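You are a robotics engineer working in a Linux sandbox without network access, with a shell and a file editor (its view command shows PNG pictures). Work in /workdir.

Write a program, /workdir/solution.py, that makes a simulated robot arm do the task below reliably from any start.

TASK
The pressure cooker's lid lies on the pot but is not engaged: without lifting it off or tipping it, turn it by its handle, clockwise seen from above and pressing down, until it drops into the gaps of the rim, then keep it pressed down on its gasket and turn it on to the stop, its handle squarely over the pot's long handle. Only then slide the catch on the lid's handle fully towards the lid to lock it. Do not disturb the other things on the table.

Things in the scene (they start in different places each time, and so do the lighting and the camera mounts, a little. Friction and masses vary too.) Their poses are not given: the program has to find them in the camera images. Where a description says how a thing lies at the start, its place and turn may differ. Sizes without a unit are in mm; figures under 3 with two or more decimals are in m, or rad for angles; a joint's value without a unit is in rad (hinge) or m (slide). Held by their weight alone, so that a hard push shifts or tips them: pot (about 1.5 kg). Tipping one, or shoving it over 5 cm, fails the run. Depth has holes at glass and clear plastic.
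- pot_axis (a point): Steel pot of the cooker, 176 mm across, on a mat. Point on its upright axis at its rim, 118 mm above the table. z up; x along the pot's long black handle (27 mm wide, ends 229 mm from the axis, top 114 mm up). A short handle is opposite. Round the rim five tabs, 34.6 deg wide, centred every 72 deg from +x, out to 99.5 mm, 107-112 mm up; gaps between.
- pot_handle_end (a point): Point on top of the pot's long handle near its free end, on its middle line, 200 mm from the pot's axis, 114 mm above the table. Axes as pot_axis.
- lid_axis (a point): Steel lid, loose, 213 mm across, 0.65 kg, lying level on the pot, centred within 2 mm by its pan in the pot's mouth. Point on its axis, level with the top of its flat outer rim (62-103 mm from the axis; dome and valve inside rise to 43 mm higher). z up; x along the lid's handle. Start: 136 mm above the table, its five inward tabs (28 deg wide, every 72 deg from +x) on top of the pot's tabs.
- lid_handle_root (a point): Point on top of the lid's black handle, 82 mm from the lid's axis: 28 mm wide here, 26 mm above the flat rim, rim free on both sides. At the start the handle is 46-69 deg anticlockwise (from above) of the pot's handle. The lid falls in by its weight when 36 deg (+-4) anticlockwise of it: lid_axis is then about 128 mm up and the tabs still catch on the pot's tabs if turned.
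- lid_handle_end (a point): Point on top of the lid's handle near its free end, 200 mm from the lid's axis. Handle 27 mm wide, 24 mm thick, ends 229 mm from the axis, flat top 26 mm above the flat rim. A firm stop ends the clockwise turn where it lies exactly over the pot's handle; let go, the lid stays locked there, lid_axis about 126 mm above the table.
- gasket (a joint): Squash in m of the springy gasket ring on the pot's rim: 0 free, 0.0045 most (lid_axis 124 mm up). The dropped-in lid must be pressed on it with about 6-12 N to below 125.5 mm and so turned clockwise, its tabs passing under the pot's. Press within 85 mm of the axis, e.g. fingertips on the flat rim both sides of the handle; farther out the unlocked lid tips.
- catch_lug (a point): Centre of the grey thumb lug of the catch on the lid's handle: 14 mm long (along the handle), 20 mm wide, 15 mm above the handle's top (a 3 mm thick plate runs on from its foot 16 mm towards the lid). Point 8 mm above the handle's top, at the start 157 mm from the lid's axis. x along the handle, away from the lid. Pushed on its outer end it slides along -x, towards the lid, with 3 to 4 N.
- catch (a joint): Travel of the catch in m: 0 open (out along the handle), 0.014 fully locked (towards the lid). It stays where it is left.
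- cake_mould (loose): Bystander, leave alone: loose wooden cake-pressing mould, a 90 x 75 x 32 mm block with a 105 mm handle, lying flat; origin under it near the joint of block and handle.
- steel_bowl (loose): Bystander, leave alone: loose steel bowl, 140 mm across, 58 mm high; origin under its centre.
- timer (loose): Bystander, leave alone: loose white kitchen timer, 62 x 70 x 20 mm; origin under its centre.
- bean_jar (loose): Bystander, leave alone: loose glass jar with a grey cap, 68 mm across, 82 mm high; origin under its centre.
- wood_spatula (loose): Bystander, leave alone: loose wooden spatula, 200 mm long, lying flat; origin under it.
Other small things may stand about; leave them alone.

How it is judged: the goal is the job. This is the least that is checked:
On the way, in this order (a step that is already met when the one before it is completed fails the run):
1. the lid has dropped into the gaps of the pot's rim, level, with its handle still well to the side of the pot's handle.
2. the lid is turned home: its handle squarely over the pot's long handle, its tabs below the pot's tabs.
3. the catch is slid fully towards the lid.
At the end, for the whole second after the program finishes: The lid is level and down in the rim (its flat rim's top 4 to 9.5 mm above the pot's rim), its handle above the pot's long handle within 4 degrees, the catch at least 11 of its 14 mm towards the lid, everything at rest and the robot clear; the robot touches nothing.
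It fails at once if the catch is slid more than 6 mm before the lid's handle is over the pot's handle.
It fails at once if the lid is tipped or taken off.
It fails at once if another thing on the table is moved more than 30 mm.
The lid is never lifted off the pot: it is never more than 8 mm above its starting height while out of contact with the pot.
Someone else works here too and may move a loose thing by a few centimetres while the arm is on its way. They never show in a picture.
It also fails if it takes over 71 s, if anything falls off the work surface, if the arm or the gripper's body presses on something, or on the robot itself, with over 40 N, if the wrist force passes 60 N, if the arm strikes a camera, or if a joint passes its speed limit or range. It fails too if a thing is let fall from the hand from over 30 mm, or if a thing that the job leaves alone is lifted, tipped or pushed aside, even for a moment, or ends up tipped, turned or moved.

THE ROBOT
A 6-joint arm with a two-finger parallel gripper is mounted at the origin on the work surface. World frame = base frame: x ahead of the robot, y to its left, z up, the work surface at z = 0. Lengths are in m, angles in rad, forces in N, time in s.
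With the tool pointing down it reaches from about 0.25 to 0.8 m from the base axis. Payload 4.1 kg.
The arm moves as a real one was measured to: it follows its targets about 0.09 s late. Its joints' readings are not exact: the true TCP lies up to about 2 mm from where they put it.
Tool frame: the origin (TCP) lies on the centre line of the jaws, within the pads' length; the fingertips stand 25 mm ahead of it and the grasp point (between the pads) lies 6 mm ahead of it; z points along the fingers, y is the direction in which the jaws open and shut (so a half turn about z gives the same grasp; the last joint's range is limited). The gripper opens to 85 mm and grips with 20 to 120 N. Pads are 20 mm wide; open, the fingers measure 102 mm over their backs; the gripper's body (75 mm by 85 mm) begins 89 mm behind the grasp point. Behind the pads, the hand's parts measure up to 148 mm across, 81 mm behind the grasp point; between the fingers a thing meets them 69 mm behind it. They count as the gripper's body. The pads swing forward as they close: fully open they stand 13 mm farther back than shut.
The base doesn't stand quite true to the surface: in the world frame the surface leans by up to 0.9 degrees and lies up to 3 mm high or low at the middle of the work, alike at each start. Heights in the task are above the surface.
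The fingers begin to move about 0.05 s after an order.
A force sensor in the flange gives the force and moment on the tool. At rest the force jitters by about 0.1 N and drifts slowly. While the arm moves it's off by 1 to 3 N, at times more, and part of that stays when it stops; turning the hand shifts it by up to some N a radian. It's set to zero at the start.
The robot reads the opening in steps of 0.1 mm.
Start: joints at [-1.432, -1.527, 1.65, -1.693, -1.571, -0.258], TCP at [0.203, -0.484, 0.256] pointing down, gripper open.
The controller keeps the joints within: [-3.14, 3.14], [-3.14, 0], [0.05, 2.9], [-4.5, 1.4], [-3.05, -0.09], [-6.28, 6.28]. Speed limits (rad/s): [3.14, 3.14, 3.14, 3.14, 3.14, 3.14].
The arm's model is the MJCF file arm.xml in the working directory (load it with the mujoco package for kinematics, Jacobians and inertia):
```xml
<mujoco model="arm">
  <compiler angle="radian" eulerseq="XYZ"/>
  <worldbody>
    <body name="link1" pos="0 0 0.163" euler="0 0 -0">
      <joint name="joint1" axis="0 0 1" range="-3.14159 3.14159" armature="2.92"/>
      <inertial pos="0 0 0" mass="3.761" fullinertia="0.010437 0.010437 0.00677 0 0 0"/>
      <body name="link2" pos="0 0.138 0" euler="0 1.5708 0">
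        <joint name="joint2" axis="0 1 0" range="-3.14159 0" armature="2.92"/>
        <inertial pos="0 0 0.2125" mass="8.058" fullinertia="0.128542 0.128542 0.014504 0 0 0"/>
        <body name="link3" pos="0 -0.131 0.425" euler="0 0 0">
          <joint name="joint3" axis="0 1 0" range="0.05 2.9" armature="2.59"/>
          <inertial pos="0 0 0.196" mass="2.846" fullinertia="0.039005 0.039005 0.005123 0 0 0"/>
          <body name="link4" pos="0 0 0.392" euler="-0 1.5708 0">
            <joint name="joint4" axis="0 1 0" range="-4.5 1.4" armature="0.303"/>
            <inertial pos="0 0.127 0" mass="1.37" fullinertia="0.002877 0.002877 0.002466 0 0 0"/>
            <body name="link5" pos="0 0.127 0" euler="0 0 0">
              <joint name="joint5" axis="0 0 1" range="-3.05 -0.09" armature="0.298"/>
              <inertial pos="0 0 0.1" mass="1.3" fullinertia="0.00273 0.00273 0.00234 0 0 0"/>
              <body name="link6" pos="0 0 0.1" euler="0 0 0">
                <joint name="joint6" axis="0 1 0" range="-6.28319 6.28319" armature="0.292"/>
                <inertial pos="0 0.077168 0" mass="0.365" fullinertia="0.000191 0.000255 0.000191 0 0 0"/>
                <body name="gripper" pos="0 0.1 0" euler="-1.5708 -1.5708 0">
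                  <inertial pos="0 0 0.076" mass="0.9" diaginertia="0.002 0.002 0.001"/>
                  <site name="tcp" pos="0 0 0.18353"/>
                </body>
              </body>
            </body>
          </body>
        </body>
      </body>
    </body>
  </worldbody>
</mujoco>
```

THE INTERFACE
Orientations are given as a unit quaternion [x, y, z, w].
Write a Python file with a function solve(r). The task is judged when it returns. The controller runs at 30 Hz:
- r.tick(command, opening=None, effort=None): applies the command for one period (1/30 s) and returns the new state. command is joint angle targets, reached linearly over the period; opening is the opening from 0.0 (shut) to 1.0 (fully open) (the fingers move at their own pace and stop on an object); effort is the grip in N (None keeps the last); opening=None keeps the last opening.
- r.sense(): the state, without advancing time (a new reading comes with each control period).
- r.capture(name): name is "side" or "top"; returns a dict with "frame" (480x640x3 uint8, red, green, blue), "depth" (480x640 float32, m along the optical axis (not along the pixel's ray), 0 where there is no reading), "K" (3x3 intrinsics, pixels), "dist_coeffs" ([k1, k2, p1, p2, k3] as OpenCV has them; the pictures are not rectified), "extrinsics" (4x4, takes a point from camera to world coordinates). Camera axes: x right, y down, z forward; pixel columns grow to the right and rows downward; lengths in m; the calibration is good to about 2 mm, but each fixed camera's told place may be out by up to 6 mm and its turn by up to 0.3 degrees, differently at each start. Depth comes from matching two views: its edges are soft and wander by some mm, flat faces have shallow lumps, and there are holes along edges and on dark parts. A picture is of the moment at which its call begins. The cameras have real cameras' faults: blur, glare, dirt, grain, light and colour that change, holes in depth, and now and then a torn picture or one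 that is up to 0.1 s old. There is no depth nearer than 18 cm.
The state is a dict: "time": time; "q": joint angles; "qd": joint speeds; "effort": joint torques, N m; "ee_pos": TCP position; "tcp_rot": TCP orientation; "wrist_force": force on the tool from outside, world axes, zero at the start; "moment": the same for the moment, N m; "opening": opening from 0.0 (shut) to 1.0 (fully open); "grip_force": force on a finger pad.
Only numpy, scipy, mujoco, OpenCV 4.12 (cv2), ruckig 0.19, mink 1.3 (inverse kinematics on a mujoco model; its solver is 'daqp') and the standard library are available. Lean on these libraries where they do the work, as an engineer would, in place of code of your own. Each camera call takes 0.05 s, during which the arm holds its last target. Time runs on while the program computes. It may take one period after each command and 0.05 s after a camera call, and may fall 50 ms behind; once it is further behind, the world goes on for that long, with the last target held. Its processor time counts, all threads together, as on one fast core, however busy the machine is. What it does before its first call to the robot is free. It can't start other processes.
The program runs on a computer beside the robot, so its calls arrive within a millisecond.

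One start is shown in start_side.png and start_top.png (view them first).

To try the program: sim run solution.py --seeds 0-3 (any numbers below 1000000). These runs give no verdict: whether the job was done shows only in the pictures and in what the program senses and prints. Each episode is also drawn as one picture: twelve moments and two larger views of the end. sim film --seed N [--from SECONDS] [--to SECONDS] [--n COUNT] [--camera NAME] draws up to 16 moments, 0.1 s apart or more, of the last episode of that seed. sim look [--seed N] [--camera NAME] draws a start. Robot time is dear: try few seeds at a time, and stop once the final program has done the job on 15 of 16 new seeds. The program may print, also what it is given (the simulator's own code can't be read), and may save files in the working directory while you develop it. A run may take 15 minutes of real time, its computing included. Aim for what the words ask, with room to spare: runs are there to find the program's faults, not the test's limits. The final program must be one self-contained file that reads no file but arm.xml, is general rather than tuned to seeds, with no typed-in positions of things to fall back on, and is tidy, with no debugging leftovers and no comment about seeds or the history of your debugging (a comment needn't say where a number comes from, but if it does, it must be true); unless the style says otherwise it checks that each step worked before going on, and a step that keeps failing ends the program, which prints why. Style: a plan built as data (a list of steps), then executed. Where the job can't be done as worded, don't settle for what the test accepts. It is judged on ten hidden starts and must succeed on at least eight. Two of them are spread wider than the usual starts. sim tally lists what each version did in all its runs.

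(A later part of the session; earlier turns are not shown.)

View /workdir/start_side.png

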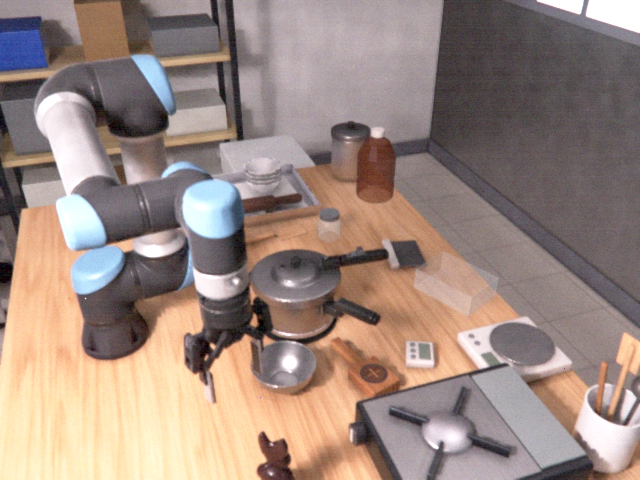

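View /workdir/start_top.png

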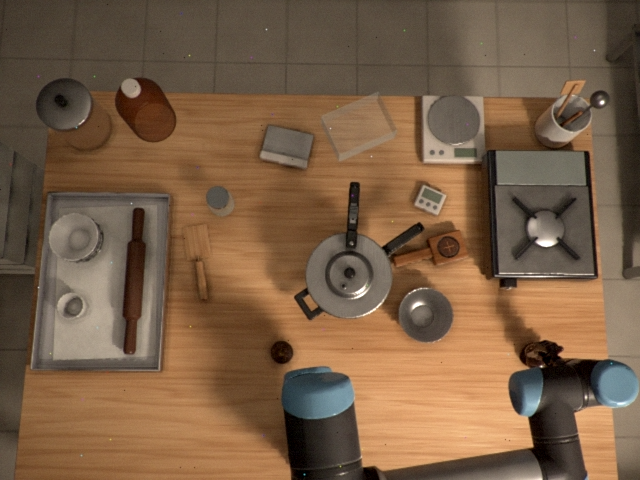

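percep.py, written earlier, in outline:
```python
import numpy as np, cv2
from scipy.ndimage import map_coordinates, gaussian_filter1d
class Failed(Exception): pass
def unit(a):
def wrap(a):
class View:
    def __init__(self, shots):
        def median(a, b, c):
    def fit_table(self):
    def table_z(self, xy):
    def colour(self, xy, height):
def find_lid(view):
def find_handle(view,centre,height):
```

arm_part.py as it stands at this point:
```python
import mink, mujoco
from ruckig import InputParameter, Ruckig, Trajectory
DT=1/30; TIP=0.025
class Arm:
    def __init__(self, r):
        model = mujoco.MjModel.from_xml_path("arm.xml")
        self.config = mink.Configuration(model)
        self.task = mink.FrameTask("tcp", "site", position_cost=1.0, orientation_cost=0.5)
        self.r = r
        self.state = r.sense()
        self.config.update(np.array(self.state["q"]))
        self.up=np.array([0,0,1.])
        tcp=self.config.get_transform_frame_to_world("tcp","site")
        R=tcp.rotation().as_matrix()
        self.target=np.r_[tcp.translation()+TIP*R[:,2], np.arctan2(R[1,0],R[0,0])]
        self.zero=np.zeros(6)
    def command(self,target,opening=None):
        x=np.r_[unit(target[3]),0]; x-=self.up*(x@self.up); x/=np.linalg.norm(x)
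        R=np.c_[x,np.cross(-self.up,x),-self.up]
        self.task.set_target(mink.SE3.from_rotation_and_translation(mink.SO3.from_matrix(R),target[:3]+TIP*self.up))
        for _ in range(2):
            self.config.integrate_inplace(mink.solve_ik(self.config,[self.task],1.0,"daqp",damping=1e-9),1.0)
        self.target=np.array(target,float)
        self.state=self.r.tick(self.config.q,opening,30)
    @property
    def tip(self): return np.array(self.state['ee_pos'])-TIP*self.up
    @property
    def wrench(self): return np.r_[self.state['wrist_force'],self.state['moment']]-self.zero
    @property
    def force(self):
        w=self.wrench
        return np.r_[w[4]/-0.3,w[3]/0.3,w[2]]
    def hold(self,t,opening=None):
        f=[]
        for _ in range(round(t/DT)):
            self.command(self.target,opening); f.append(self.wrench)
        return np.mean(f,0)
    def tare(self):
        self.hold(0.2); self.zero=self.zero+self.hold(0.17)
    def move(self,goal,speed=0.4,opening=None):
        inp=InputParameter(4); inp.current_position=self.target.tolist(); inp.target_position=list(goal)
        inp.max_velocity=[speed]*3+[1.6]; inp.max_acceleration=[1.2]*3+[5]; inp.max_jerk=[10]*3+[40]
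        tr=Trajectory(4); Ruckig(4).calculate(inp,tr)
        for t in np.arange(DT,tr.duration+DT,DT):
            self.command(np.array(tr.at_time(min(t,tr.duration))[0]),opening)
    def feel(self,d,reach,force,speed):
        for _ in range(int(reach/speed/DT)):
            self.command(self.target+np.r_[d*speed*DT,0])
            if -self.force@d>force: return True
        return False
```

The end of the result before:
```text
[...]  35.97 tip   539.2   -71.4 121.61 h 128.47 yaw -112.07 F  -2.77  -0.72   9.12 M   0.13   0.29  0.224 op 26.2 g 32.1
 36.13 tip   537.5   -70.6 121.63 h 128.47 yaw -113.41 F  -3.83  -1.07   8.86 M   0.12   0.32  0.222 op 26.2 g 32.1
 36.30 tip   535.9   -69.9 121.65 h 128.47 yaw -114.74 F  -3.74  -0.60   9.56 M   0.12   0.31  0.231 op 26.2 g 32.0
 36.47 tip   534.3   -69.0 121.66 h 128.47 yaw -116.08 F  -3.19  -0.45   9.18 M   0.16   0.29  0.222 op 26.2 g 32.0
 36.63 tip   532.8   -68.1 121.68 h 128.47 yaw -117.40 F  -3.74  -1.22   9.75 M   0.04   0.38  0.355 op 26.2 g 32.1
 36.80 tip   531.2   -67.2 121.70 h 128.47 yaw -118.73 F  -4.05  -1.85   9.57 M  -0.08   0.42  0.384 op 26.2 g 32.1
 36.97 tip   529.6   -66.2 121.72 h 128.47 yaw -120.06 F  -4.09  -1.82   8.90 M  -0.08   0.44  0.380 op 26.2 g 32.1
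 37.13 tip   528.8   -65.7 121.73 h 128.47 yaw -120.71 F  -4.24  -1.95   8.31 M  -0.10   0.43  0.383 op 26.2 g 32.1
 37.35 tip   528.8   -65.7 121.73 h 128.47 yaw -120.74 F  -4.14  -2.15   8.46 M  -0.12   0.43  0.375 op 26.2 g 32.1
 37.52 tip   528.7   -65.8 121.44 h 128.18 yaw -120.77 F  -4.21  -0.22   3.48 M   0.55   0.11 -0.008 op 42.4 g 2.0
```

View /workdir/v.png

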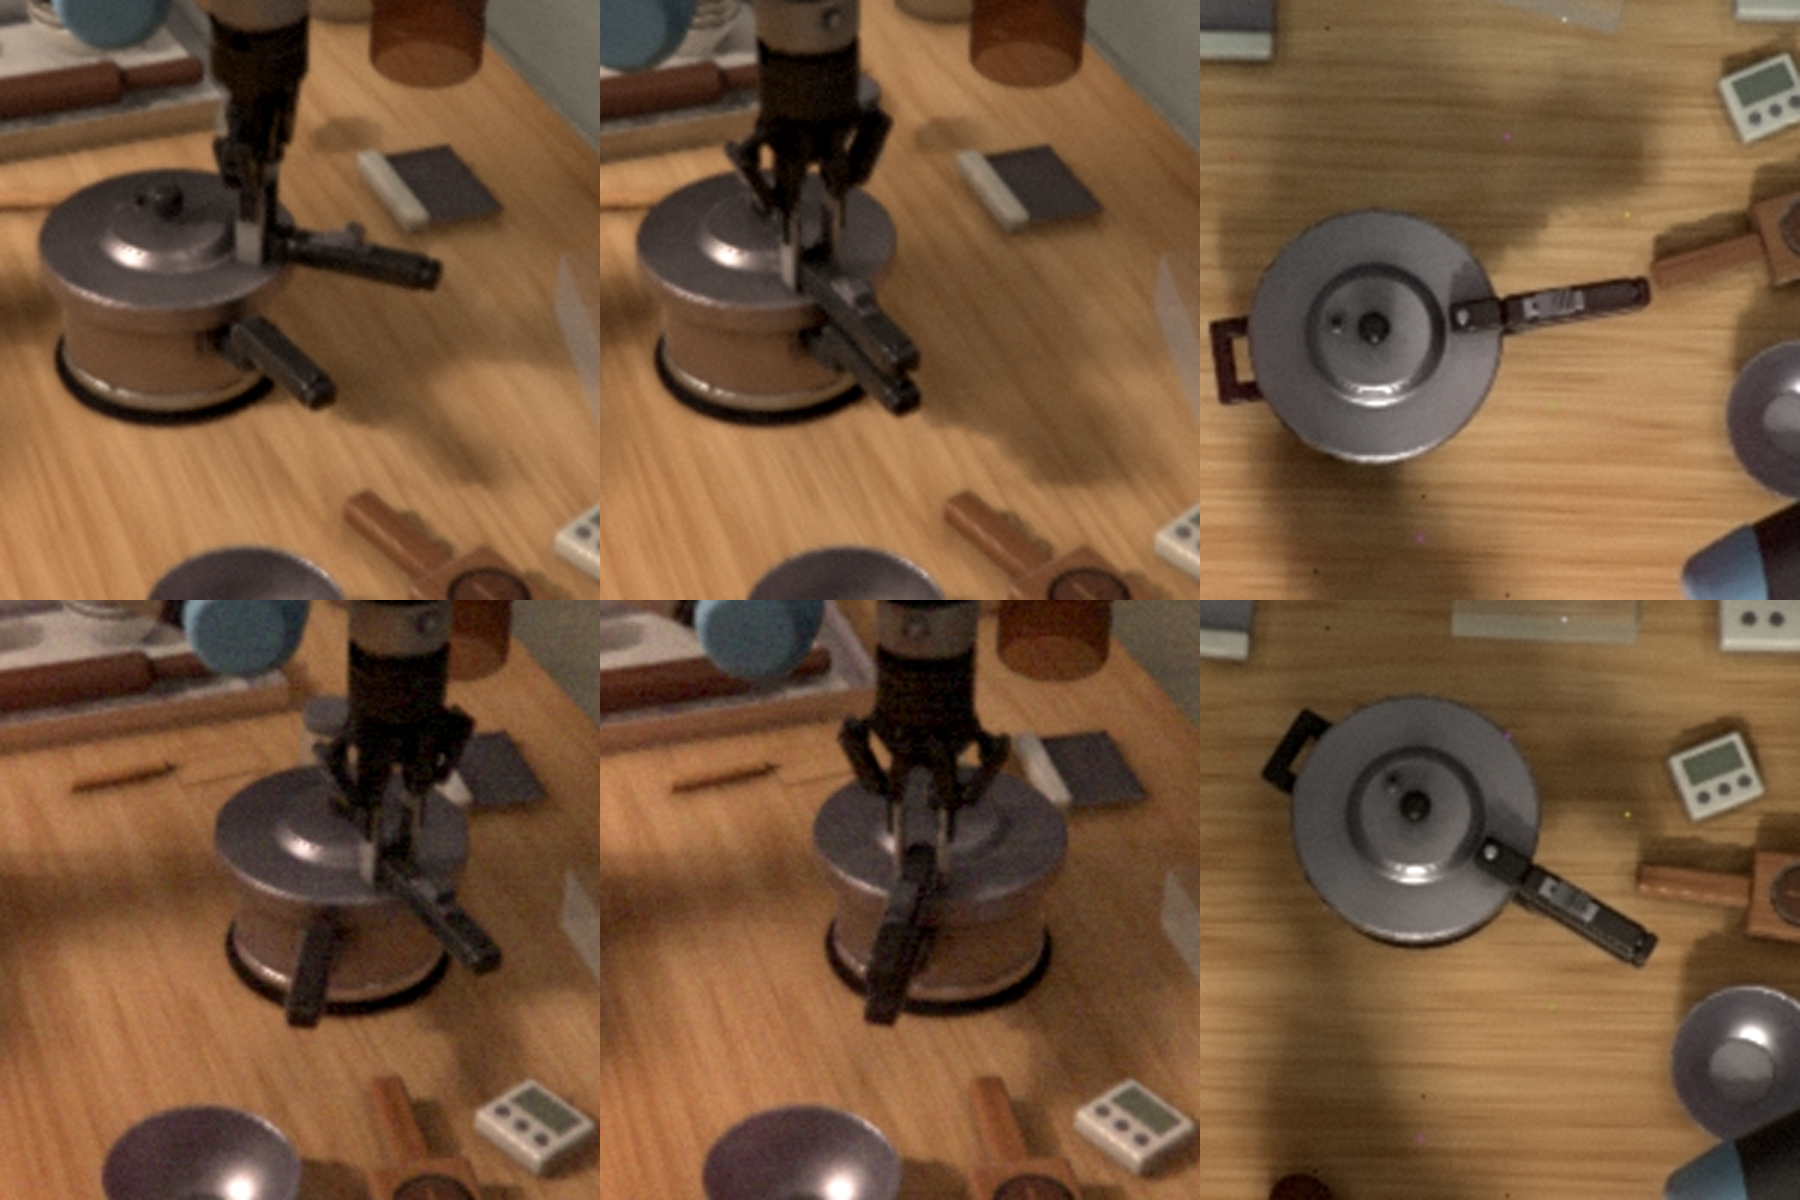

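```bash
cd /workdir; cat > tp2.py <<'E'
from percep import *
import pickle
np.set_printoptions(precision=1,suppress=True)
def fitc(view,centre,lim,Z,fixR=None):
    d=unit(np.radians(np.arange(0,360,3.)))
    to=(view.pose[:2,3]-centre)/(view.pose[2,3]-.13)
    radii=LID_R+np.arange(-0.008,0.0081,0.0005)
    for _ in range(2):
        img=view.colour(centre+d[:,None]*radii[:,None],Z)
        img=cv2.GaussianBlur(img,(0,0),1.5,sigmaY=0.8)
        edge=radii[np.linalg.norm(np.gradient(img,axis=1),axis=2).argmax(1)]
        k=d@to<lim
        A=np.c_[d,np.ones(len(d))][k]; e=edge[k]; fit=np.array([0,0,LID_R])
        for s in (0.006,0.003,0.002,0.001,0.001):
            w=1/(1+((e-A@fit)/s)**2)
            fit=np.linalg.lstsq(A*w[:,None],e*w,rcond=None)[0]
        centre=centre+fit[:2]
    return centre,fit[2],edge,d@to
for s in range(14):
    d=pickle.load(open(f'data/s{s}.pkl','rb'))
    v=View([c for n,c in d if n=='top'][:3]); c,i=find_lid(v)
    g=np.arange(-.02,.0201,.0005); G=np.stack(np.meshgrid(g,g),-1)
    im=v.colour(c+G,.172).sum(2); lo,hi=np.percentile(im,[5,80]); m=(im<lo+.4*(hi-lo))
    knob=G[m].mean(0)
    c2,R,e,f=fitc(v,c,.05,.132)
    a,_=find_handle(v,c,.162)
    print(s,'knob',knob*1e3,'far',(c2-c)*1e3,round(R*1e3,1), np.array([np.median(e[(f>x)&(f<x+.07)]) for x in np.arange(-.14,.14,.07)])*1e3)
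E
python3 tp2.py; python3 - <<'E'
import pickle,cv2,numpy as np
R=[]
for s in (3,4):
    _,sh=pickle.load(open(f'/workdir/data/log{s}.pkl','rb'))
    R.append(np.hstack([sh[i][1]['frame'][...,::-1] for i in(0,5)]))
cv2.imwrite('/workdir/v.png',np.vstack(R))
E
```

View /workdir/v.png

```text
0 knob [ 3.3 -0.8] far [ 1.8 -0. ] 103.5 [107.3 104.  103.  106.5]
1 knob [-0.2 -6.7] far [ 0.3 -0.1] 105.5 [104.5 105.5 105.  104.5]
2 knob [4.1 0.1] far [ 0.4 -0.4] 105.6 [107.3 105.5 105.5 105.5]
3 knob [2.1 1.4] far [-1.4  0.6] 105.2 [105.5 105.5 104.5 103.5]
4 knob [3.8 0.4] far [-0.7 -0.2] 106.5 [108.5 105.8 106.3 104. ]
5 knob [ 5.2 -3.1] far [0.7 0.1] 104.7 [105.  104.5 104.5 103.3]
6 knob [3.6 1.1] far [ 1.1 -1.2] 104.2 [104.  105.  104.  105.5]
7 knob [5.  0.2] far [-0.3 -0.9] 105.8 [105.5 106.5 105.  104.5]
8 knob [2.9 0.7] far [1.9 0.8] 103.2 [103.3 103.  103.  106.5]
9 knob [ 4.1 -0.8] far [0.9 1.6] 105.9 [105.5 106.  104.5 107.3]
10 knob [ 2.6 -1.1] far [-2.4 -0.8] 105.5 [105.5 106.  105.  101.8]
11 knob [ 3.6 -1.2] far [-0.1 -0.3] 105.8 [106.  107.5 105.5 103.5]
12 knob [ 1.9 -2.4] far [0.8 0.3] 105.0 [105.5 105.  105.  106. ]
13 knob [ 1.6 -0.8] far [0.8 0.3] 104.6 [105.  106.5 104.5 105. ]
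```

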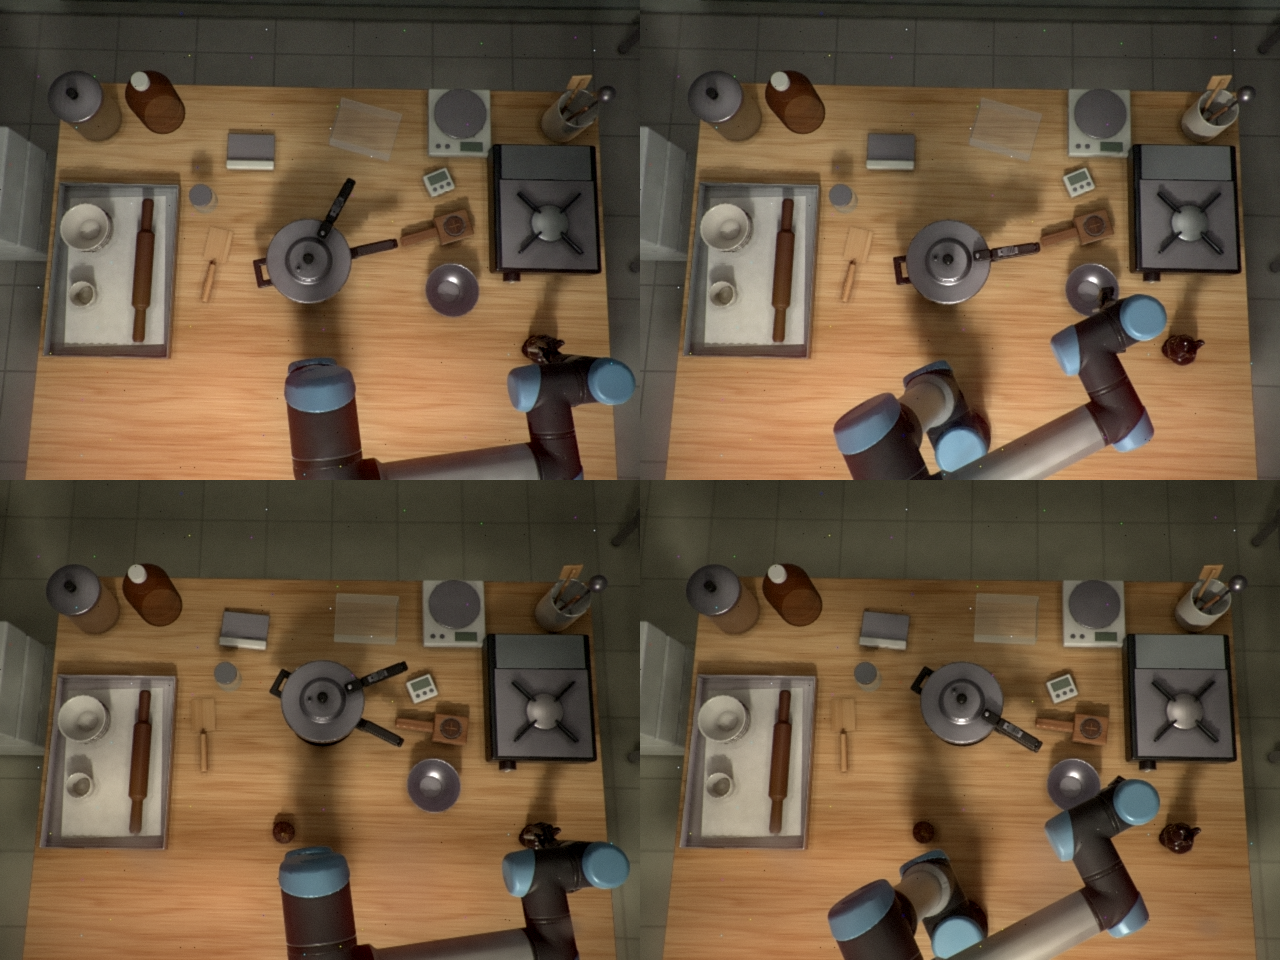

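```bash
cd /workdir; cat > solution.py <<'E'
"""Close and lock the lid of a pressure cooker.

The top camera gives the cooker's rough place and the bearings of its handles; light touches then
give the lid's exact centre and plane. The pot slides easily, so the lid is gripped at the root of
its handle and turned with a set downward force and no net sideways force. The job is the list PLAN
at the end of the file; every step checks its own result and raises Failed if it is wrong.

Heights are above the table; a bearing is an angle about the lid's axis, anticlockwise from world x.
"""
from collections import Counter, namedtuple
from itertools import combinations

import cv2
import mink
import mujoco
import numpy as np
from ruckig import InputParameter, Ruckig, Trajectory
from scipy.ndimage import gaussian_filter1d

DEG = np.pi / 180
DT = 1 / 30
TIME_LIMIT = 71.0
MAX_TRIES = 3

# The cooker.
LID_RADIUS = 0.1065
LID_LOOSE = 0.136        # height of the flat rim while the lid lies on the pot's tabs
LID_DROPPED = 0.131      # below this the lid is in the gaps
LID_CLEAR = 0.1255       # below this its tabs pass under the pot's
LID_LOCKED = 0.126
HANDLE_RISE = 0.026      # top of the lid's handle above the flat rim
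HANDLE_WIDTH = 0.027
HANDLE_LENGTH = 0.229
POT_HANDLE_TOP = 0.114
GAP_ANGLE = 36 * DEG     # angle between the handles in the middle of the gaps
LUG_END = 0.164          # outer end of the open catch's lug, from the axis
CATCH_TRAVEL = 0.014

# The hand.
TIP_AHEAD = 0.025        # shut fingertips ahead of the TCP
PAD_HALF = 0.011         # tool axis to the pads' narrow side
MAX_OPENING = 0.085
GRIP = 30.0
MOMENT_ARM = 0.30        # wrist moment per newton of sideways force at the fingertips
STRADDLE = 0.035         # opening that clears the handle
STRADDLE_SHORT = 0.0008  # the fingertips stand back by this much at that opening

GRIP_RADIUS = 0.078
PROBE_RADIUS = 0.136     # where the fingers come down beside the lid
HOVER = 0.21             # fingertips clear the valve and the catch
TRAVEL = 0.26


class Failed(Exception):
    """A step did not achieve what it should."""


def require(condition, why):
    if not condition:
        raise Failed(why)


def unit(angle):
    return np.stack([np.cos(angle), np.sin(angle)], -1)


def wrap(angle, period=2 * np.pi):
    return (angle + period / 2) % period - period / 2


def plane_z(plane, xy):
    return xy @ plane[:2] + plane[2]


# ---------------------------------------------------------------------------------------- seeing

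class View:
    """The median of three pictures from the top camera, with each pixel's place and height."""

    def __init__(self, r):
        shots = [r.capture("top") for _ in range(3)]
        self.K, self.dist, self.pose = (
            np.asarray(shots[0][key], float) for key in ("K", "dist_coeffs", "extrinsics"))
        frame, depth = (self._median(*(s[key] for s in shots)) for key in ("frame", "depth"))
        self.brightness = np.log(frame.sum(2, dtype=np.float32) + 30)
        self.valid = depth > 0
        pixels = np.indices(depth.shape, np.float32)[::-1].reshape(2, -1).T
        rays = cv2.undistortPoints(pixels[:, None], self.K, self.dist).reshape(*depth.shape, 2)
        points = np.dstack([rays * depth[..., None], depth]) @ self.pose[:3, :3].T + self.pose[:3, 3]
        self.table = self._fit_table(points[self.valid][::11])
        self.xy = points[..., :2]
        self.height = np.where(self.valid, points[..., 2] - plane_z(self.table, self.xy), np.nan)

    @staticmethod
    def _median(a, b, c):
        return np.maximum(np.minimum(a, b), np.minimum(np.maximum(a, b), c))

    @staticmethod
    def _fit_table(points):
        rows = np.c_[points[:, :2], np.ones(len(points))]
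        plane = np.zeros(3)
        for band in (0.025, 0.012, 0.008, 0.006, 0.006):
            near = np.abs(points[:, 2] - rows @ plane) < band
            plane = np.linalg.lstsq(rows[near], points[near, 2], rcond=None)[0]
        return plane

    def between(self, low, high):
        """Places (x, y) of all that is seen between two heights."""
        return self.xy[(self.height > low) & (self.height < high)]

    def shade(self, xy, height):
        """Log brightness at a two-dimensional array of places, all at one height."""
        world = np.dstack([xy, plane_z(self.table, xy) + height])
        local = (world.reshape(-1, 3) - self.pose[:3, 3]) @ self.pose[:3, :3]
        uv = cv2.projectPoints(local, np.zeros(3), np.zeros(3), self.K, self.dist)[0]
        return cv2.remap(self.brightness, uv.reshape(xy.shape).astype(np.float32), None, cv2.INTER_LINEAR)


def find_lid(view):
    """Centre and rim height of the lid: the best-fitting disc among all that stands at its height."""
    cell, corner, shape = 0.004, np.array([0.1, -0.7]), (220, 350)
    cells = np.floor((view.between(0.112, 0.185) - corner) / cell).astype(int)
    cells = cells[((cells >= 0) & (cells < shape)).all(1)]
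    filled = np.zeros(shape, np.float32)
    filled[cells[:, 0], cells[:, 1]] = 1
    steps = np.arange(-34, 35) * cell
    radius = np.hypot(*np.meshgrid(steps, steps))
    disc, ring = radius < LID_RADIUS - cell, (radius > LID_RADIUS) & (radius < 0.135)
    score = cv2.filter2D(filled, -1, disc / disc.sum() - ring / ring.sum(), borderType=cv2.BORDER_CONSTANT)
    require(score.max() > 0.65, "no lid in the picture")
    peak = np.clip(score - score.max() + 0.04, 0, None)
    centre = corner + cell * ((np.indices(shape) * peak).sum((1, 2)) / peak.sum() + 0.5)
    distance = np.linalg.norm(view.xy - centre, axis=2)
    return centre, np.median(view.height[view.valid & (distance > 0.07) & (distance < 0.095)])


def rough_bearing(view, centre, height):
    """Bearing of a long handle at this height in the depth picture, or None if there is none."""
    offsets = view.between(height - 0.018, height + 0.018) - centre
    distance = np.linalg.norm(offsets, axis=1)
    x, y = offsets[(distance > 0.135) & (distance < HANDLE_LENGTH)].T
    counts = np.histogram(np.arctan2(y, x), 360, (-np.pi, np.pi))[0]
    votes = gaussian_filter1d(counts.astype(float), 3, mode="wrap")
    return (votes.argmax() - 179.5) * DEG if votes.max() > 14 else None


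def fine_bearing(view, centre, height, rough, sides):
    """Refine a black handle's bearing on its anticlockwise (+1) and/or clockwise (-1) edge."""
    bearings = rough + np.arange(-5, 5.01, 0.1) * DEG
    middle = centre + unit(bearings)[:, None] * np.arange(0.125, 0.22, 0.003)[:, None]
    across = unit(bearings + np.pi / 2)[:, None]
    contrast = sum(
        outside * view.shade(middle + across * side * (HANDLE_WIDTH / 2 + outside * 0.0025), height).mean(1)
        for side in sides for outside in (-1, 1))
    return bearings[contrast.argmax()]


def find_handles(view, centre, rim):
    """Bearing of the lid's handle, and the angle by which it stands anticlockwise of the pot's."""
    lid = rough_bearing(view, centre, rim + HANDLE_RISE)
    require(lid is not None, "the lid's handle is not in the picture")
    pot = rough_bearing(view, centre, POT_HANDLE_TOP)
    if pot is not None and abs(wrap(lid - pot)) > 15 * DEG:
        lid = fine_bearing(view, centre, rim + HANDLE_RISE - 0.003, lid, (-1, 1))
        pot = fine_bearing(view, centre, POT_HANDLE_TOP - 0.003, pot, (-1, 1))
    else:
        # One handle covers the other, so only the outer edge of each can be seen.
        require(rim < LID_DROPPED, "the pot's handle is not in the picture")
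        lid = fine_bearing(view, centre, rim + HANDLE_RISE - 0.003, lid, (1,))
        pot = fine_bearing(view, centre, POT_HANDLE_TOP - 0.010, lid - 2 * DEG if pot is None else pot, (-1,))
    return lid, wrap(lid - pot)


def has_moved(before, after, centre):
    """Whether the cooker's outline differs between two views, leaving out what the arm hides."""
    hidden = cv2.dilate((after.height > 0.19).astype(np.uint8), np.ones((21, 21), np.uint8)) > 0
    near = np.linalg.norm(before.xy - centre, axis=2) < HANDLE_LENGTH + 0.05
    changed = (near & ~hidden & (np.abs(after.height - before.height) > 0.08)).astype(np.uint8)
    return cv2.erode(changed, np.ones((2, 2), np.uint8)).sum() > 40


def catch_shift(before, after):
    """How far the grey catch has moved towards the lid between two sightings."""
    def pattern(sighting, shifts):
        along = np.arange(0.135, 0.195, 0.001) - shifts[:, None]
        middle = sighting.centre + along[..., None] * unit(sighting.bearing)
        across = unit(sighting.bearing + np.pi / 2)
        rows = sum(sighting.view.shade(middle + across * y, LID_LOCKED + HANDLE_RISE + 0.005)
                   for y in (-0.005, 0, 0.005))
        rows -= rows.mean(1, keepdims=True)
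        return rows / np.linalg.norm(rows, axis=1, keepdims=True)

    shifts = np.arange(-0.004, 0.021, 0.0005)
    return shifts[(pattern(after, shifts) @ pattern(before, np.zeros(1))[0]).argmax()]


Sighting = namedtuple("Sighting", "view centre bearing angle")


def sight(r):
    view = View(r)
    centre, rim = find_lid(view)
    return Sighting(view, centre, *find_handles(view, centre, rim))


# ---------------------------------------------------------------------------------------- moving

class Arm:
    """Moves the hand square to the table. A pose is (x, y, z, yaw) of the shut fingertips."""

    def __init__(self):
        self.config = mink.Configuration(mujoco.MjModel.from_xml_path("arm.xml"))
        self.task = mink.FrameTask("tcp", "site", position_cost=1.0, orientation_cost=0.5)
        self.up = np.array([0.0, 0.0, 1.0])
        self.zero = np.zeros(6)
        self.opening = MAX_OPENING
        self.r = self.state = self.pose = None

    def connect(self, r):
        self.r, self.state = r, r.sense()
        self.config.update(np.array(self.state["q"]))
        tcp = self.config.get_transform_frame_to_world("tcp", "site").as_matrix()
        self.pose = np.r_[tcp[:3, 3] - TIP_AHEAD * self.up, np.arctan2(tcp[1, 0], tcp[0, 0])]

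    @property
    def tip(self):
        return np.asarray(self.state["ee_pos"]) - TIP_AHEAD * self.up

    @property
    def wrench(self):
        return np.r_[self.state["wrist_force"], self.state["moment"]] - self.zero

    @property
    def force(self):
        """Force on the fingertips; its sideways part comes from the moment, which is far steadier."""
        wrench = self.wrench
        return np.array([-wrench[4] / MOMENT_ARM, wrench[3] / MOMENT_ARM, wrench[2]])

    def command(self, pose):
        """Go to a nearby pose in one control period."""
        y = np.cross(-self.up, np.r_[unit(pose[3]), 0])
        y /= np.linalg.norm(y)
        rotation = mink.SO3.from_matrix(np.c_[np.cross(y, -self.up), y, -self.up])
        self.task.set_target(mink.SE3.from_rotation_and_translation(rotation, pose[:3] + TIP_AHEAD * self.up))
        for _ in range(2):
            self.config.integrate_inplace(mink.solve_ik(self.config, [self.task], 1.0, "daqp", damping=1e-6), 1.0)
        self.pose = np.array(pose, float)
        self.state = self.r.tick(self.config.q, self.opening / MAX_OPENING, GRIP)

    def hold(self, seconds):
        """Stay still; returns the mean wrench."""
        readings = []
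        for _ in range(round(seconds / DT)):
            self.command(self.pose)
            readings.append(self.wrench)
        return np.mean(readings, 0)

    def tare(self):
        self.hold(0.17)
        self.zero = self.zero + self.hold(0.17)

    def move(self, goal):
        """A smooth move, in cylindrical coordinates about the base to keep the joints' speeds low."""
        def cylindrical(pose):
            return [np.arctan2(pose[1], pose[0]), np.hypot(*pose[:2]), pose[2], pose[3]]

        request, path = InputParameter(4), Trajectory(4)
        request.current_position, request.target_position = cylindrical(self.pose), cylindrical(goal)
        request.max_velocity = [0.9, 0.35, 0.35, 1.4]
        request.max_acceleration = [2.8, 1.3, 1.3, 5.0]
        request.max_jerk = [24.0, 12.0, 12.0, 40.0]
        Ruckig(4).calculate(request, path)
        for t in np.arange(DT, path.duration + DT, DT):
            azimuth, radius, z, yaw = path.at_time(min(t, path.duration))[0]
            self.command(np.r_[radius * unit(azimuth), z, yaw])

    def shift(self, offset):
        self.move(self.pose + np.r_[offset, 0])

    def touch(self, direction, reach, speed, force):
        """Creep along a direction until the pads meet something, and ease off. Returns the place."""
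        self.tare()
        for _ in range(round(reach / speed / DT)):
            self.command(self.pose + np.r_[direction * speed * DT, 0])
            resistance = -self.force @ direction
            if resistance > 8 or (resistance > force and self.state["grip_force"] > 0.15):
                place = self.tip
                self.command(np.r_[place - 0.0006 * direction, self.pose[3]])
                return place
        raise Failed("nothing was felt where the lid should be")


class Job:
    """What is known of the cooker, and the motions made relative to it."""

    def __init__(self, r):
        self.r = r
        self.arm = Arm()
        self.arm.connect(r)
        self.seen = None                   # the latest sighting
        self.catch_open = None             # the sighting of the lid turned home, catch not yet pushed
        self.camera_error = np.zeros(2)    # the felt centre less the seen one
        self.table = None
        self.centre = None
        self.bearing = self.pot_bearing = None
        self.rim_over_tip = None           # the rim's height less the fingertips' while gripping

    def set_table(self, plane):
        self.table = plane
        normal = np.r_[-plane[:2], 1]
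        self.arm.up = normal / np.linalg.norm(normal)

    def height(self, point):
        return point[2] - plane_z(self.table, point[:2])

    def pose(self, bearing, radius, height):
        """The pose over a place on the cooker, with the jaws opening across the radius."""
        xy = self.centre + radius * unit(bearing)
        yaw = self.bearing + wrap(bearing - self.bearing, np.pi)
        return np.r_[xy, plane_z(self.table, xy) + height, yaw]

    def rise(self, height):
        self.arm.shift([0, 0, max(0, height - self.height(self.arm.pose))])

    def look(self):
        self.arm.hold(0.2)
        self.seen = sight(self.r)
        if self.table is None:
            self.set_table(self.seen.view.table)
        self.centre = self.seen.centre + self.camera_error
        self.bearing = self.arm.pose[3] + wrap(self.seen.bearing - self.arm.pose[3])
        self.pot_bearing = self.bearing - self.seen.angle

    def stand_aside(self):
        """Lift the hand and swing the arm clockwise out of the camera's view of the cooker."""
        self.rise(HOVER)
        marks = [self.centre + HANDLE_LENGTH * unit(b) for b in (self.bearing, self.pot_bearing)]
        marks.append(self.centre - [0, LID_RADIUS])
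        xy = 0.42 * unit(min(np.arctan2(y, x) for x, y in marks) - 24 * DEG)
        self.arm.move(np.r_[xy, plane_z(self.table, xy) + TRAVEL, self.arm.pose[3]])

    @property
    def rim_height(self):
        return self.height(self.arm.tip) + self.rim_over_tip

    @property
    def angle(self):
        return self.bearing - self.pot_bearing

    @property
    def torque(self):
        """The gripped lid's resistance to the clockwise turn, about its own axis."""
        return self.arm.wrench[5] + GRIP_RADIUS * self.arm.force[:2] @ unit(self.bearing + np.pi / 2)

    def turn(self, rate, press):
        """One period of turning the gripped lid clockwise, pressing on it and yielding sideways."""
        force = self.arm.force
        require(np.linalg.norm(force) < 30, "the lid resists with too much force")
        lack = press - force[2]
        sink = np.clip(0.0004 * lack + 0.0012 * max(0, lack - 4), -0.004, 0.014)
        height = self.height(self.arm.pose) - sink * DT
        require(height + self.rim_over_tip > LID_CLEAR - 0.006, "the grip on the handle has slipped")
        self.centre = self.centre + np.clip(0.0005 * force[:2], -0.002, 0.002) * DT
        self.bearing -= rate * DT
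        self.arm.command(self.pose(self.bearing, GRIP_RADIUS, height))

    def gasket_force(self):
        """The force to press with: the more, the higher the lid still stands."""
        return np.interp(self.rim_height, [LID_CLEAR - 0.001, LID_CLEAR - 0.0004], [8.0, 13.0])


# ----------------------------------------------------------------------------------------- steps

def find_cooker(job):
    job.look()
    require(-5 * DEG < job.angle < 100 * DEG, f"the handles seem {job.angle / DEG:.0f} deg apart")


def probe_bearings(job):
    """Three well-spread bearings at which the fingers can come down beside the lid."""
    tall = job.seen.view.between(0.1, 0.4) - job.seen.centre
    tall = tall[np.linalg.norm(tall, axis=1) > LID_RADIUS + 0.015]
    handles = ((job.bearing, 40 * DEG), (job.pot_bearing, 28 * DEG), (job.pot_bearing + np.pi, 28 * DEG))
    free = [b for b in job.pot_bearing - np.arange(0, 360, 10) * DEG
            if all(abs(wrap(b - handle)) > room for handle, room in handles)
            and 0.27 < np.linalg.norm(job.centre + PROBE_RADIUS * unit(b)) < 0.79
            and (np.linalg.norm(tall - PROBE_RADIUS * unit(b), axis=1) < 0.035).sum() < 10]
    require(len(free) >= 3, "no room to touch the lid")
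    return max(combinations(free, 3), key=lambda b: abs(np.linalg.det(np.c_[unit(np.array(b)), np.ones(3)])))


def feel_lid(job):
    """Touch the lid's edge and flat rim at three places, for its centre and its plane."""
    arm, reach = job.arm, LID_RADIUS + PAD_HALF
    arm.opening = 0.0
    normals, edges, tops = [], [], []
    for bearing in probe_bearings(job):
        out = np.r_[unit(bearing), 0]
        start = PROBE_RADIUS if len(edges) < 2 else reach + 0.008
        rim, doubt = (job.height(tops[-1]), 0.003) if tops else (LID_LOOSE, 0.014)
        arm.move(job.pose(bearing, start, HOVER if tops else TRAVEL))
        if not tops:
            arm.hold(0.1)
            require(not has_moved(job.seen.view, View(job.r), job.seen.centre), "the cooker has been moved")
        arm.move(job.pose(bearing, start, rim - max(doubt, 0.008)))
        edge = arm.touch(-out, 0.04, 0.012, 0.7)
        normals.append(out[:2])
        edges.append(out[:2] @ edge[:2])
        job.centre = job.centre + np.linalg.lstsq(
            normals, np.array(edges) - reach - np.array(normals) @ job.centre, rcond=0.1)[0]
        arm.move(job.pose(bearing, reach + 0.003, rim + doubt))
        arm.move(job.pose(bearing, 0.084, rim + doubt))
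        tops.append(arm.touch(-arm.up, 2 * doubt + 0.003, 0.007, 2.0))
        job.rise(HOVER)
    *centre, felt_reach = np.linalg.solve(np.c_[normals, np.ones(3)], edges)
    require(abs(felt_reach - reach) < 0.003, "the touches do not fit the lid's size")
    tops = np.array(tops)
    plane = np.linalg.solve(np.c_[tops[:, :2], np.ones(3)], tops[:, 2] - LID_LOOSE)
    require(np.linalg.norm(plane[:2] - job.table[:2]) < 0.8 * DEG, "the lid does not lie level")
    job.centre = np.array(centre)
    job.camera_error = job.centre - job.seen.centre
    job.set_table(plane)


def grip_handle(job):
    """Set the fingertips on the flat rim on both sides of the handle and close them."""
    arm = job.arm
    arm.opening = STRADDLE + 0.010
    arm.move(job.pose(job.bearing, GRIP_RADIUS, HOVER))
    arm.move(job.pose(job.bearing, GRIP_RADIUS, LID_LOOSE + 0.003))
    arm.opening = STRADDLE
    rim = job.height(arm.touch(-arm.up, 0.018, 0.005, 2.0)) + STRADDLE_SHORT
    arm.shift(0.0004 * arm.up)
    arm.tare()
    for arm.opening in np.linspace(STRADDLE, HANDLE_WIDTH - 0.002, 10):
        arm.hold(DT)
    arm.opening = 0.0
    arm.hold(0.3)
    width = arm.state["opening"] * MAX_OPENING
    require(abs(width - HANDLE_WIDTH) < 0.004 and arm.state["grip_force"] > GRIP / 2,
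            f"the fingers closed to {width * 1000:.0f} mm, not on the handle")
    job.rim_over_tip = rim - job.height(arm.tip)


def turn_into_gaps(job):
    """Turn, pressing lightly, to the middle of the gaps and follow the lid down into them."""
    for _ in range(8):
        job.turn(0, 4.0)
    while job.rim_height > LID_DROPPED:
        require(job.angle > GAP_ANGLE - 8 * DEG, "the lid did not drop into the gaps")
        job.turn(np.interp(job.angle - GAP_ANGLE, [0, 1 * DEG, 6 * DEG], [1.5 * DEG, 6 * DEG, 12 * DEG]), 4.0)


def press_on_gasket(job):
    for _ in range(round(4 / DT)):
        job.turn(0, job.gasket_force())
        if job.rim_height < LID_CLEAR - 0.0006:
            return
    require(job.rim_height < LID_CLEAR, f"the lid only goes down to {job.rim_height * 1000:.1f} mm")


def turn_to_stop(job):
    """Turn on, pressing, until the torque steps up at the stop or the pot's handle is well passed."""
    torques = []
    while job.angle > -6 * DEG:
        job.turn(np.interp(job.angle, [1 * DEG, 6 * DEG], [4 * DEG, 11 * DEG]), job.gasket_force())
        if job.angle > 4 * DEG:
            torques.append(job.torque)
        elif job.angle < -1 * DEG and torques and job.torque > np.median(torques[-20:]) + 0.05:
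            break
    job.arm.hold(0.15)
    require(job.rim_height < LID_LOCKED + 0.001, "the lid has come up while turning")


def let_go(job):
    job.arm.opening = STRADDLE + 0.010
    job.arm.hold(0.3)
    require(job.arm.state["opening"] * MAX_OPENING > HANDLE_WIDTH + 0.004, "the fingers did not open")
    job.stand_aside()


def check_home(job):
    job.look()
    require(abs(job.angle) < 2.5 * DEG, f"the lid's handle is {job.angle / DEG:.1f} deg from the pot's")
    job.catch_open = job.seen


def slide_catch(job):
    """Push the lug's outer end with the shut fingers until the catch is against its end."""
    arm, inward = job.arm, np.r_[-unit(job.bearing), 0]
    start, locked = LUG_END + PAD_HALF + 0.008, LUG_END + PAD_HALF - CATCH_TRAVEL
    arm.opening = 0.0
    arm.move(job.pose(job.bearing, start, HOVER))
    arm.move(job.pose(job.bearing, start, LID_LOCKED + HANDLE_RISE + 0.006))
    arm.tare()
    resistance = 0.0
    for radius in np.arange(start, locked - 0.006, -0.009 * DT):
        arm.command(job.pose(job.bearing, radius, job.height(arm.pose)))
        resistance = -arm.force @ inward
        if resistance > 9 or (radius < locked - 0.002 and resistance > 4.5):
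            break
    arm.hold(0.1)
    arm.shift(-0.005 * inward)
    require(resistance > 2, "the catch was not felt")
    job.stand_aside()


def check_locked(job):
    job.look()
    shift = catch_shift(job.catch_open, job.seen)
    require(shift > CATCH_TRAVEL - 0.003, f"the catch has slid only {shift * 1000:.1f} mm")
    require(abs(job.angle) < 3.5 * DEG, f"the lid's handle is {job.angle / DEG:.1f} deg from the pot's")


def back_off(job):
    """Let go of whatever is held and get clear of the cooker."""
    if job.table is None:
        return
    if job.arm.state["grip_force"] > GRIP / 2:
        job.arm.opening = STRADDLE + 0.010
        job.arm.hold(0.3)
    job.stand_aside()


# A failed step sends the job back to the step `retry_from`, if `seconds` are left to finish from there.
Step = namedtuple("Step", "name action retry_from seconds", defaults=(None,))

PLAN = [
    Step("find the cooker", find_cooker, "find the cooker", 44),
    Step("feel the lid", feel_lid, "find the cooker"),
    Step("look at the handles", find_cooker, "look at the handles", 24),
    Step("grip the handle", grip_handle, "look at the handles"),
    Step("turn into the gaps", turn_into_gaps, "look at the handles"),
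    Step("press on the gasket", press_on_gasket, "look at the handles"),
    Step("turn to the stop", turn_to_stop, "look at the handles"),
    Step("let go", let_go, "let go", 12),
    Step("check the lid is home", check_home, "look at the handles"),
    Step("slide the catch", slide_catch, "slide the catch", 9),
    Step("check the catch", check_locked, "slide the catch"),
]


def solve(r):
    job = Job(r)
    names = [step.name for step in PLAN]
    failures = Counter()
    index = 0
    while index < len(PLAN):
        step = PLAN[index]
        try:
            step.action(job)
            index += 1
        except Failed as why:
            print(f"{step.name}: {why}")
            back_off(job)
            failures[step.name] += 1
            index = names.index(step.retry_from)
            if failures[step.name] >= MAX_TRIES:
                print(f"Giving up: '{step.name}' failed {MAX_TRIES} times.")
                return
            if job.arm.state["time"] + PLAN[index].seconds > TIME_LIMIT:
                print(f"Giving up: no time left to try '{step.name}' again.")
                return
    print("The lid is turned home and the catch is locked.")
E
python3 - <<'E'
s=open('/workdir/solution.py').read()
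a=s.index("# A failed step sends"); 
s=s[:a]+'''# When a step fails the arm backs off and follows `retry`, if that many seconds are still left.
Step = namedtuple("Step", "name action retry")
Retry = namedtuple("Retry", "look_first resume_at seconds")

START_OVER = Retry(False, "find the cooker", 44)
GRIP_AGAIN = Retry(True, "grip the handle", 22)
PUSH_AGAIN = Retry(False, "slide the catch", 9)

PLAN = [
    Step("find the cooker", find_cooker, START_OVER),
    Step("feel the lid", feel_lid, START_OVER),
    Step("grip the handle", grip_handle, GRIP_AGAIN),
    Step("turn into the gaps", turn_into_gaps, GRIP_AGAIN),
    Step("press on the gasket", press_on_gasket, GRIP_AGAIN),
    Step("turn to the stop", turn_to_stop, GRIP_AGAIN),
    Step("let go", let_go, GRIP_AGAIN),
    Step("check the lid is home", check_home, GRIP_AGAIN),
    Step("slide the catch", slide_catch, PUSH_AGAIN),
    Step("check the catch", check_locked, PUSH_AGAIN),
]


def solve(r):
    job = Job(r)
    names = [step.name for step in PLAN]
    failures = Counter()
    todo = list(PLAN)
    while todo:
        step = todo.pop(0)
        try:
            step.action(job)
        except Failed as why:
            print(f"{step.name}: {why}")
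            back_off(job)
            failures[step.name] += 1
            if failures[step.name] >= MAX_TRIES:
                print(f"Giving up: '{step.name}' failed {MAX_TRIES} times.")
                return
            if job.arm.state["time"] + step.retry.seconds > TIME_LIMIT:
                print(f"Giving up: no time left to try '{step.name}' again.")
                return
            todo = PLAN[names.index(step.retry.resume_at):]
            if step.retry.look_first:
                todo.insert(0, Step("look again", find_cooker, step.retry))
    print("The lid is turned home and the catch is locked.")
'''
s=s.replace('''    def __init__(self):
        self.config''','''    def __init__(self, r):
        self.config''').replace('''        self.r = self.state = self.pose = None

    def connect(self, r):
''','').replace('''        self.arm = Arm()
        self.arm.connect(r)
''','''        self.arm = Arm(r)
''')
open('/workdir/solution.py','w').write(s)
E
cat > tp3.py <<'E'
from solution import *
import pickle,time
np.set_printoptions(precision=1,suppress=True)
class R:
    def __init__(s,sh): s.it=iter([c for n,c in sh if n=='top'])
    def capture(s,n): return next(s.it)
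for s in range(14):
    t=time.process_time();S=sight(R(pickle.load(open(f'data/s{s}.pkl','rb'))));t=time.process_time()-t
    g=np.arange(-.02,.0201,.0005); G=np.stack(np.meshgrid(g,g),-1)
    im=np.exp(S.view.shade(S.centre+G,.172)); lo,hi=np.percentile(im,[5,80]); m=(im<lo+.4*(hi-lo))
    print(s,round(t,2),S.centre*1e3,round(S.bearing/DEG,1),round(S.angle/DEG,1),'knob',G[m].mean(0)*1e3)
for s in (3,4):
    r=R(pickle.load(open(f'data/log{s}.pkl','rb'))[1]); A=sight(r); S=sight(r)
    print(S.centre*1e3,S.bearing/DEG,S.angle/DEG,has_moved(A.view,S.view,A.centre))
E
python3 tp3.py
cat > dbg.py <<'E'

def _wrap(st):
    def act(job):
        try: st.action(job)
        finally:
            x=''
            if st.name.startswith('find'): x=f'c {job.centre.round(3)} brg {job.bearing/DEG:.1f}'
            if st.name.startswith('feel'): x=f'err {(job.camera_error*1e3).round(1)} plane {job.table.round(4)}'
            if st.name.startswith(('turn','press','grip')) and job.rim_over_tip is not None: x=f'rim {job.rim_height*1e3:.2f} tq {job.torque:.3f} F {job.arm.force.round(1)}'
            if st.name=='check the catch': x=f'shift {catch_shift(job.catch_open,job.seen)*1e3:.1f} potturn {wrap(job.pot_bearing-job._b0)/DEG:.1f} moved {((job.seen.centre-job._c0)*1e3).round(1)}'
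            if st.name.startswith('find'): job._b0=job.pot_bearing; job._c0=job.seen.centre
            print(f"{job.arm.state['time']:5.1f} {st.name}: angle {job.angle/DEG:.1f} {x}")
    return st._replace(action=act)
PLAN=[_wrap(s) for s in PLAN]
E
```

```text
0 0.25 [589.  -37.3] -60.6 62.0 knob [-0.6 -1.7]
1 0.15 [464.  180.5] 8.2 55.9 knob [-0.4 -6.1]
2 0.13 [592.6 -35.2] -69.7 47.4 knob [-2.1  0.5]
3 0.14 [442.1  36.1] -26.8 50.0 knob [1.5 0.5]
4 0.14 [567.9  -1.3] -68.4 49.9 knob [-2.6 -0.8]
5 0.13 [506.8  30.7] -54.4 47.3 knob [-0.2 -2.6]
6 0.11 [447.8 -58.3] -39.6 54.0 knob [-0.3  2.3]
7 0.15 [484.  185.1] -40.8 64.3 knob [ 3.  -1.1]
8 0.16 [530.5  41.2] -5.4 55.3 knob [-0.2  1.3]
9 0.14 [502.6  65.3] 6.4 67.6 knob [2.2 0.2]
10 0.12 [494.9 -18.8] -46.8 65.0 knob [ 1.1 -1.1]
11 0.16 [562.6 104.1] -72.7 48.9 knob [-0.3 -0.4]
12 0.15 [593.5 158.1] -61.3 48.3 knob [ 0.3 -4.1]
13 0.16 [571.4 139.6] -57.4 46.1 knob [-1.5 -1.6]
[440.3  37.7] -80.20000000000002 -1.3999999999999637 True
[564.7   1.1] -121.00000000000003 -0.09999999999996834 True
```

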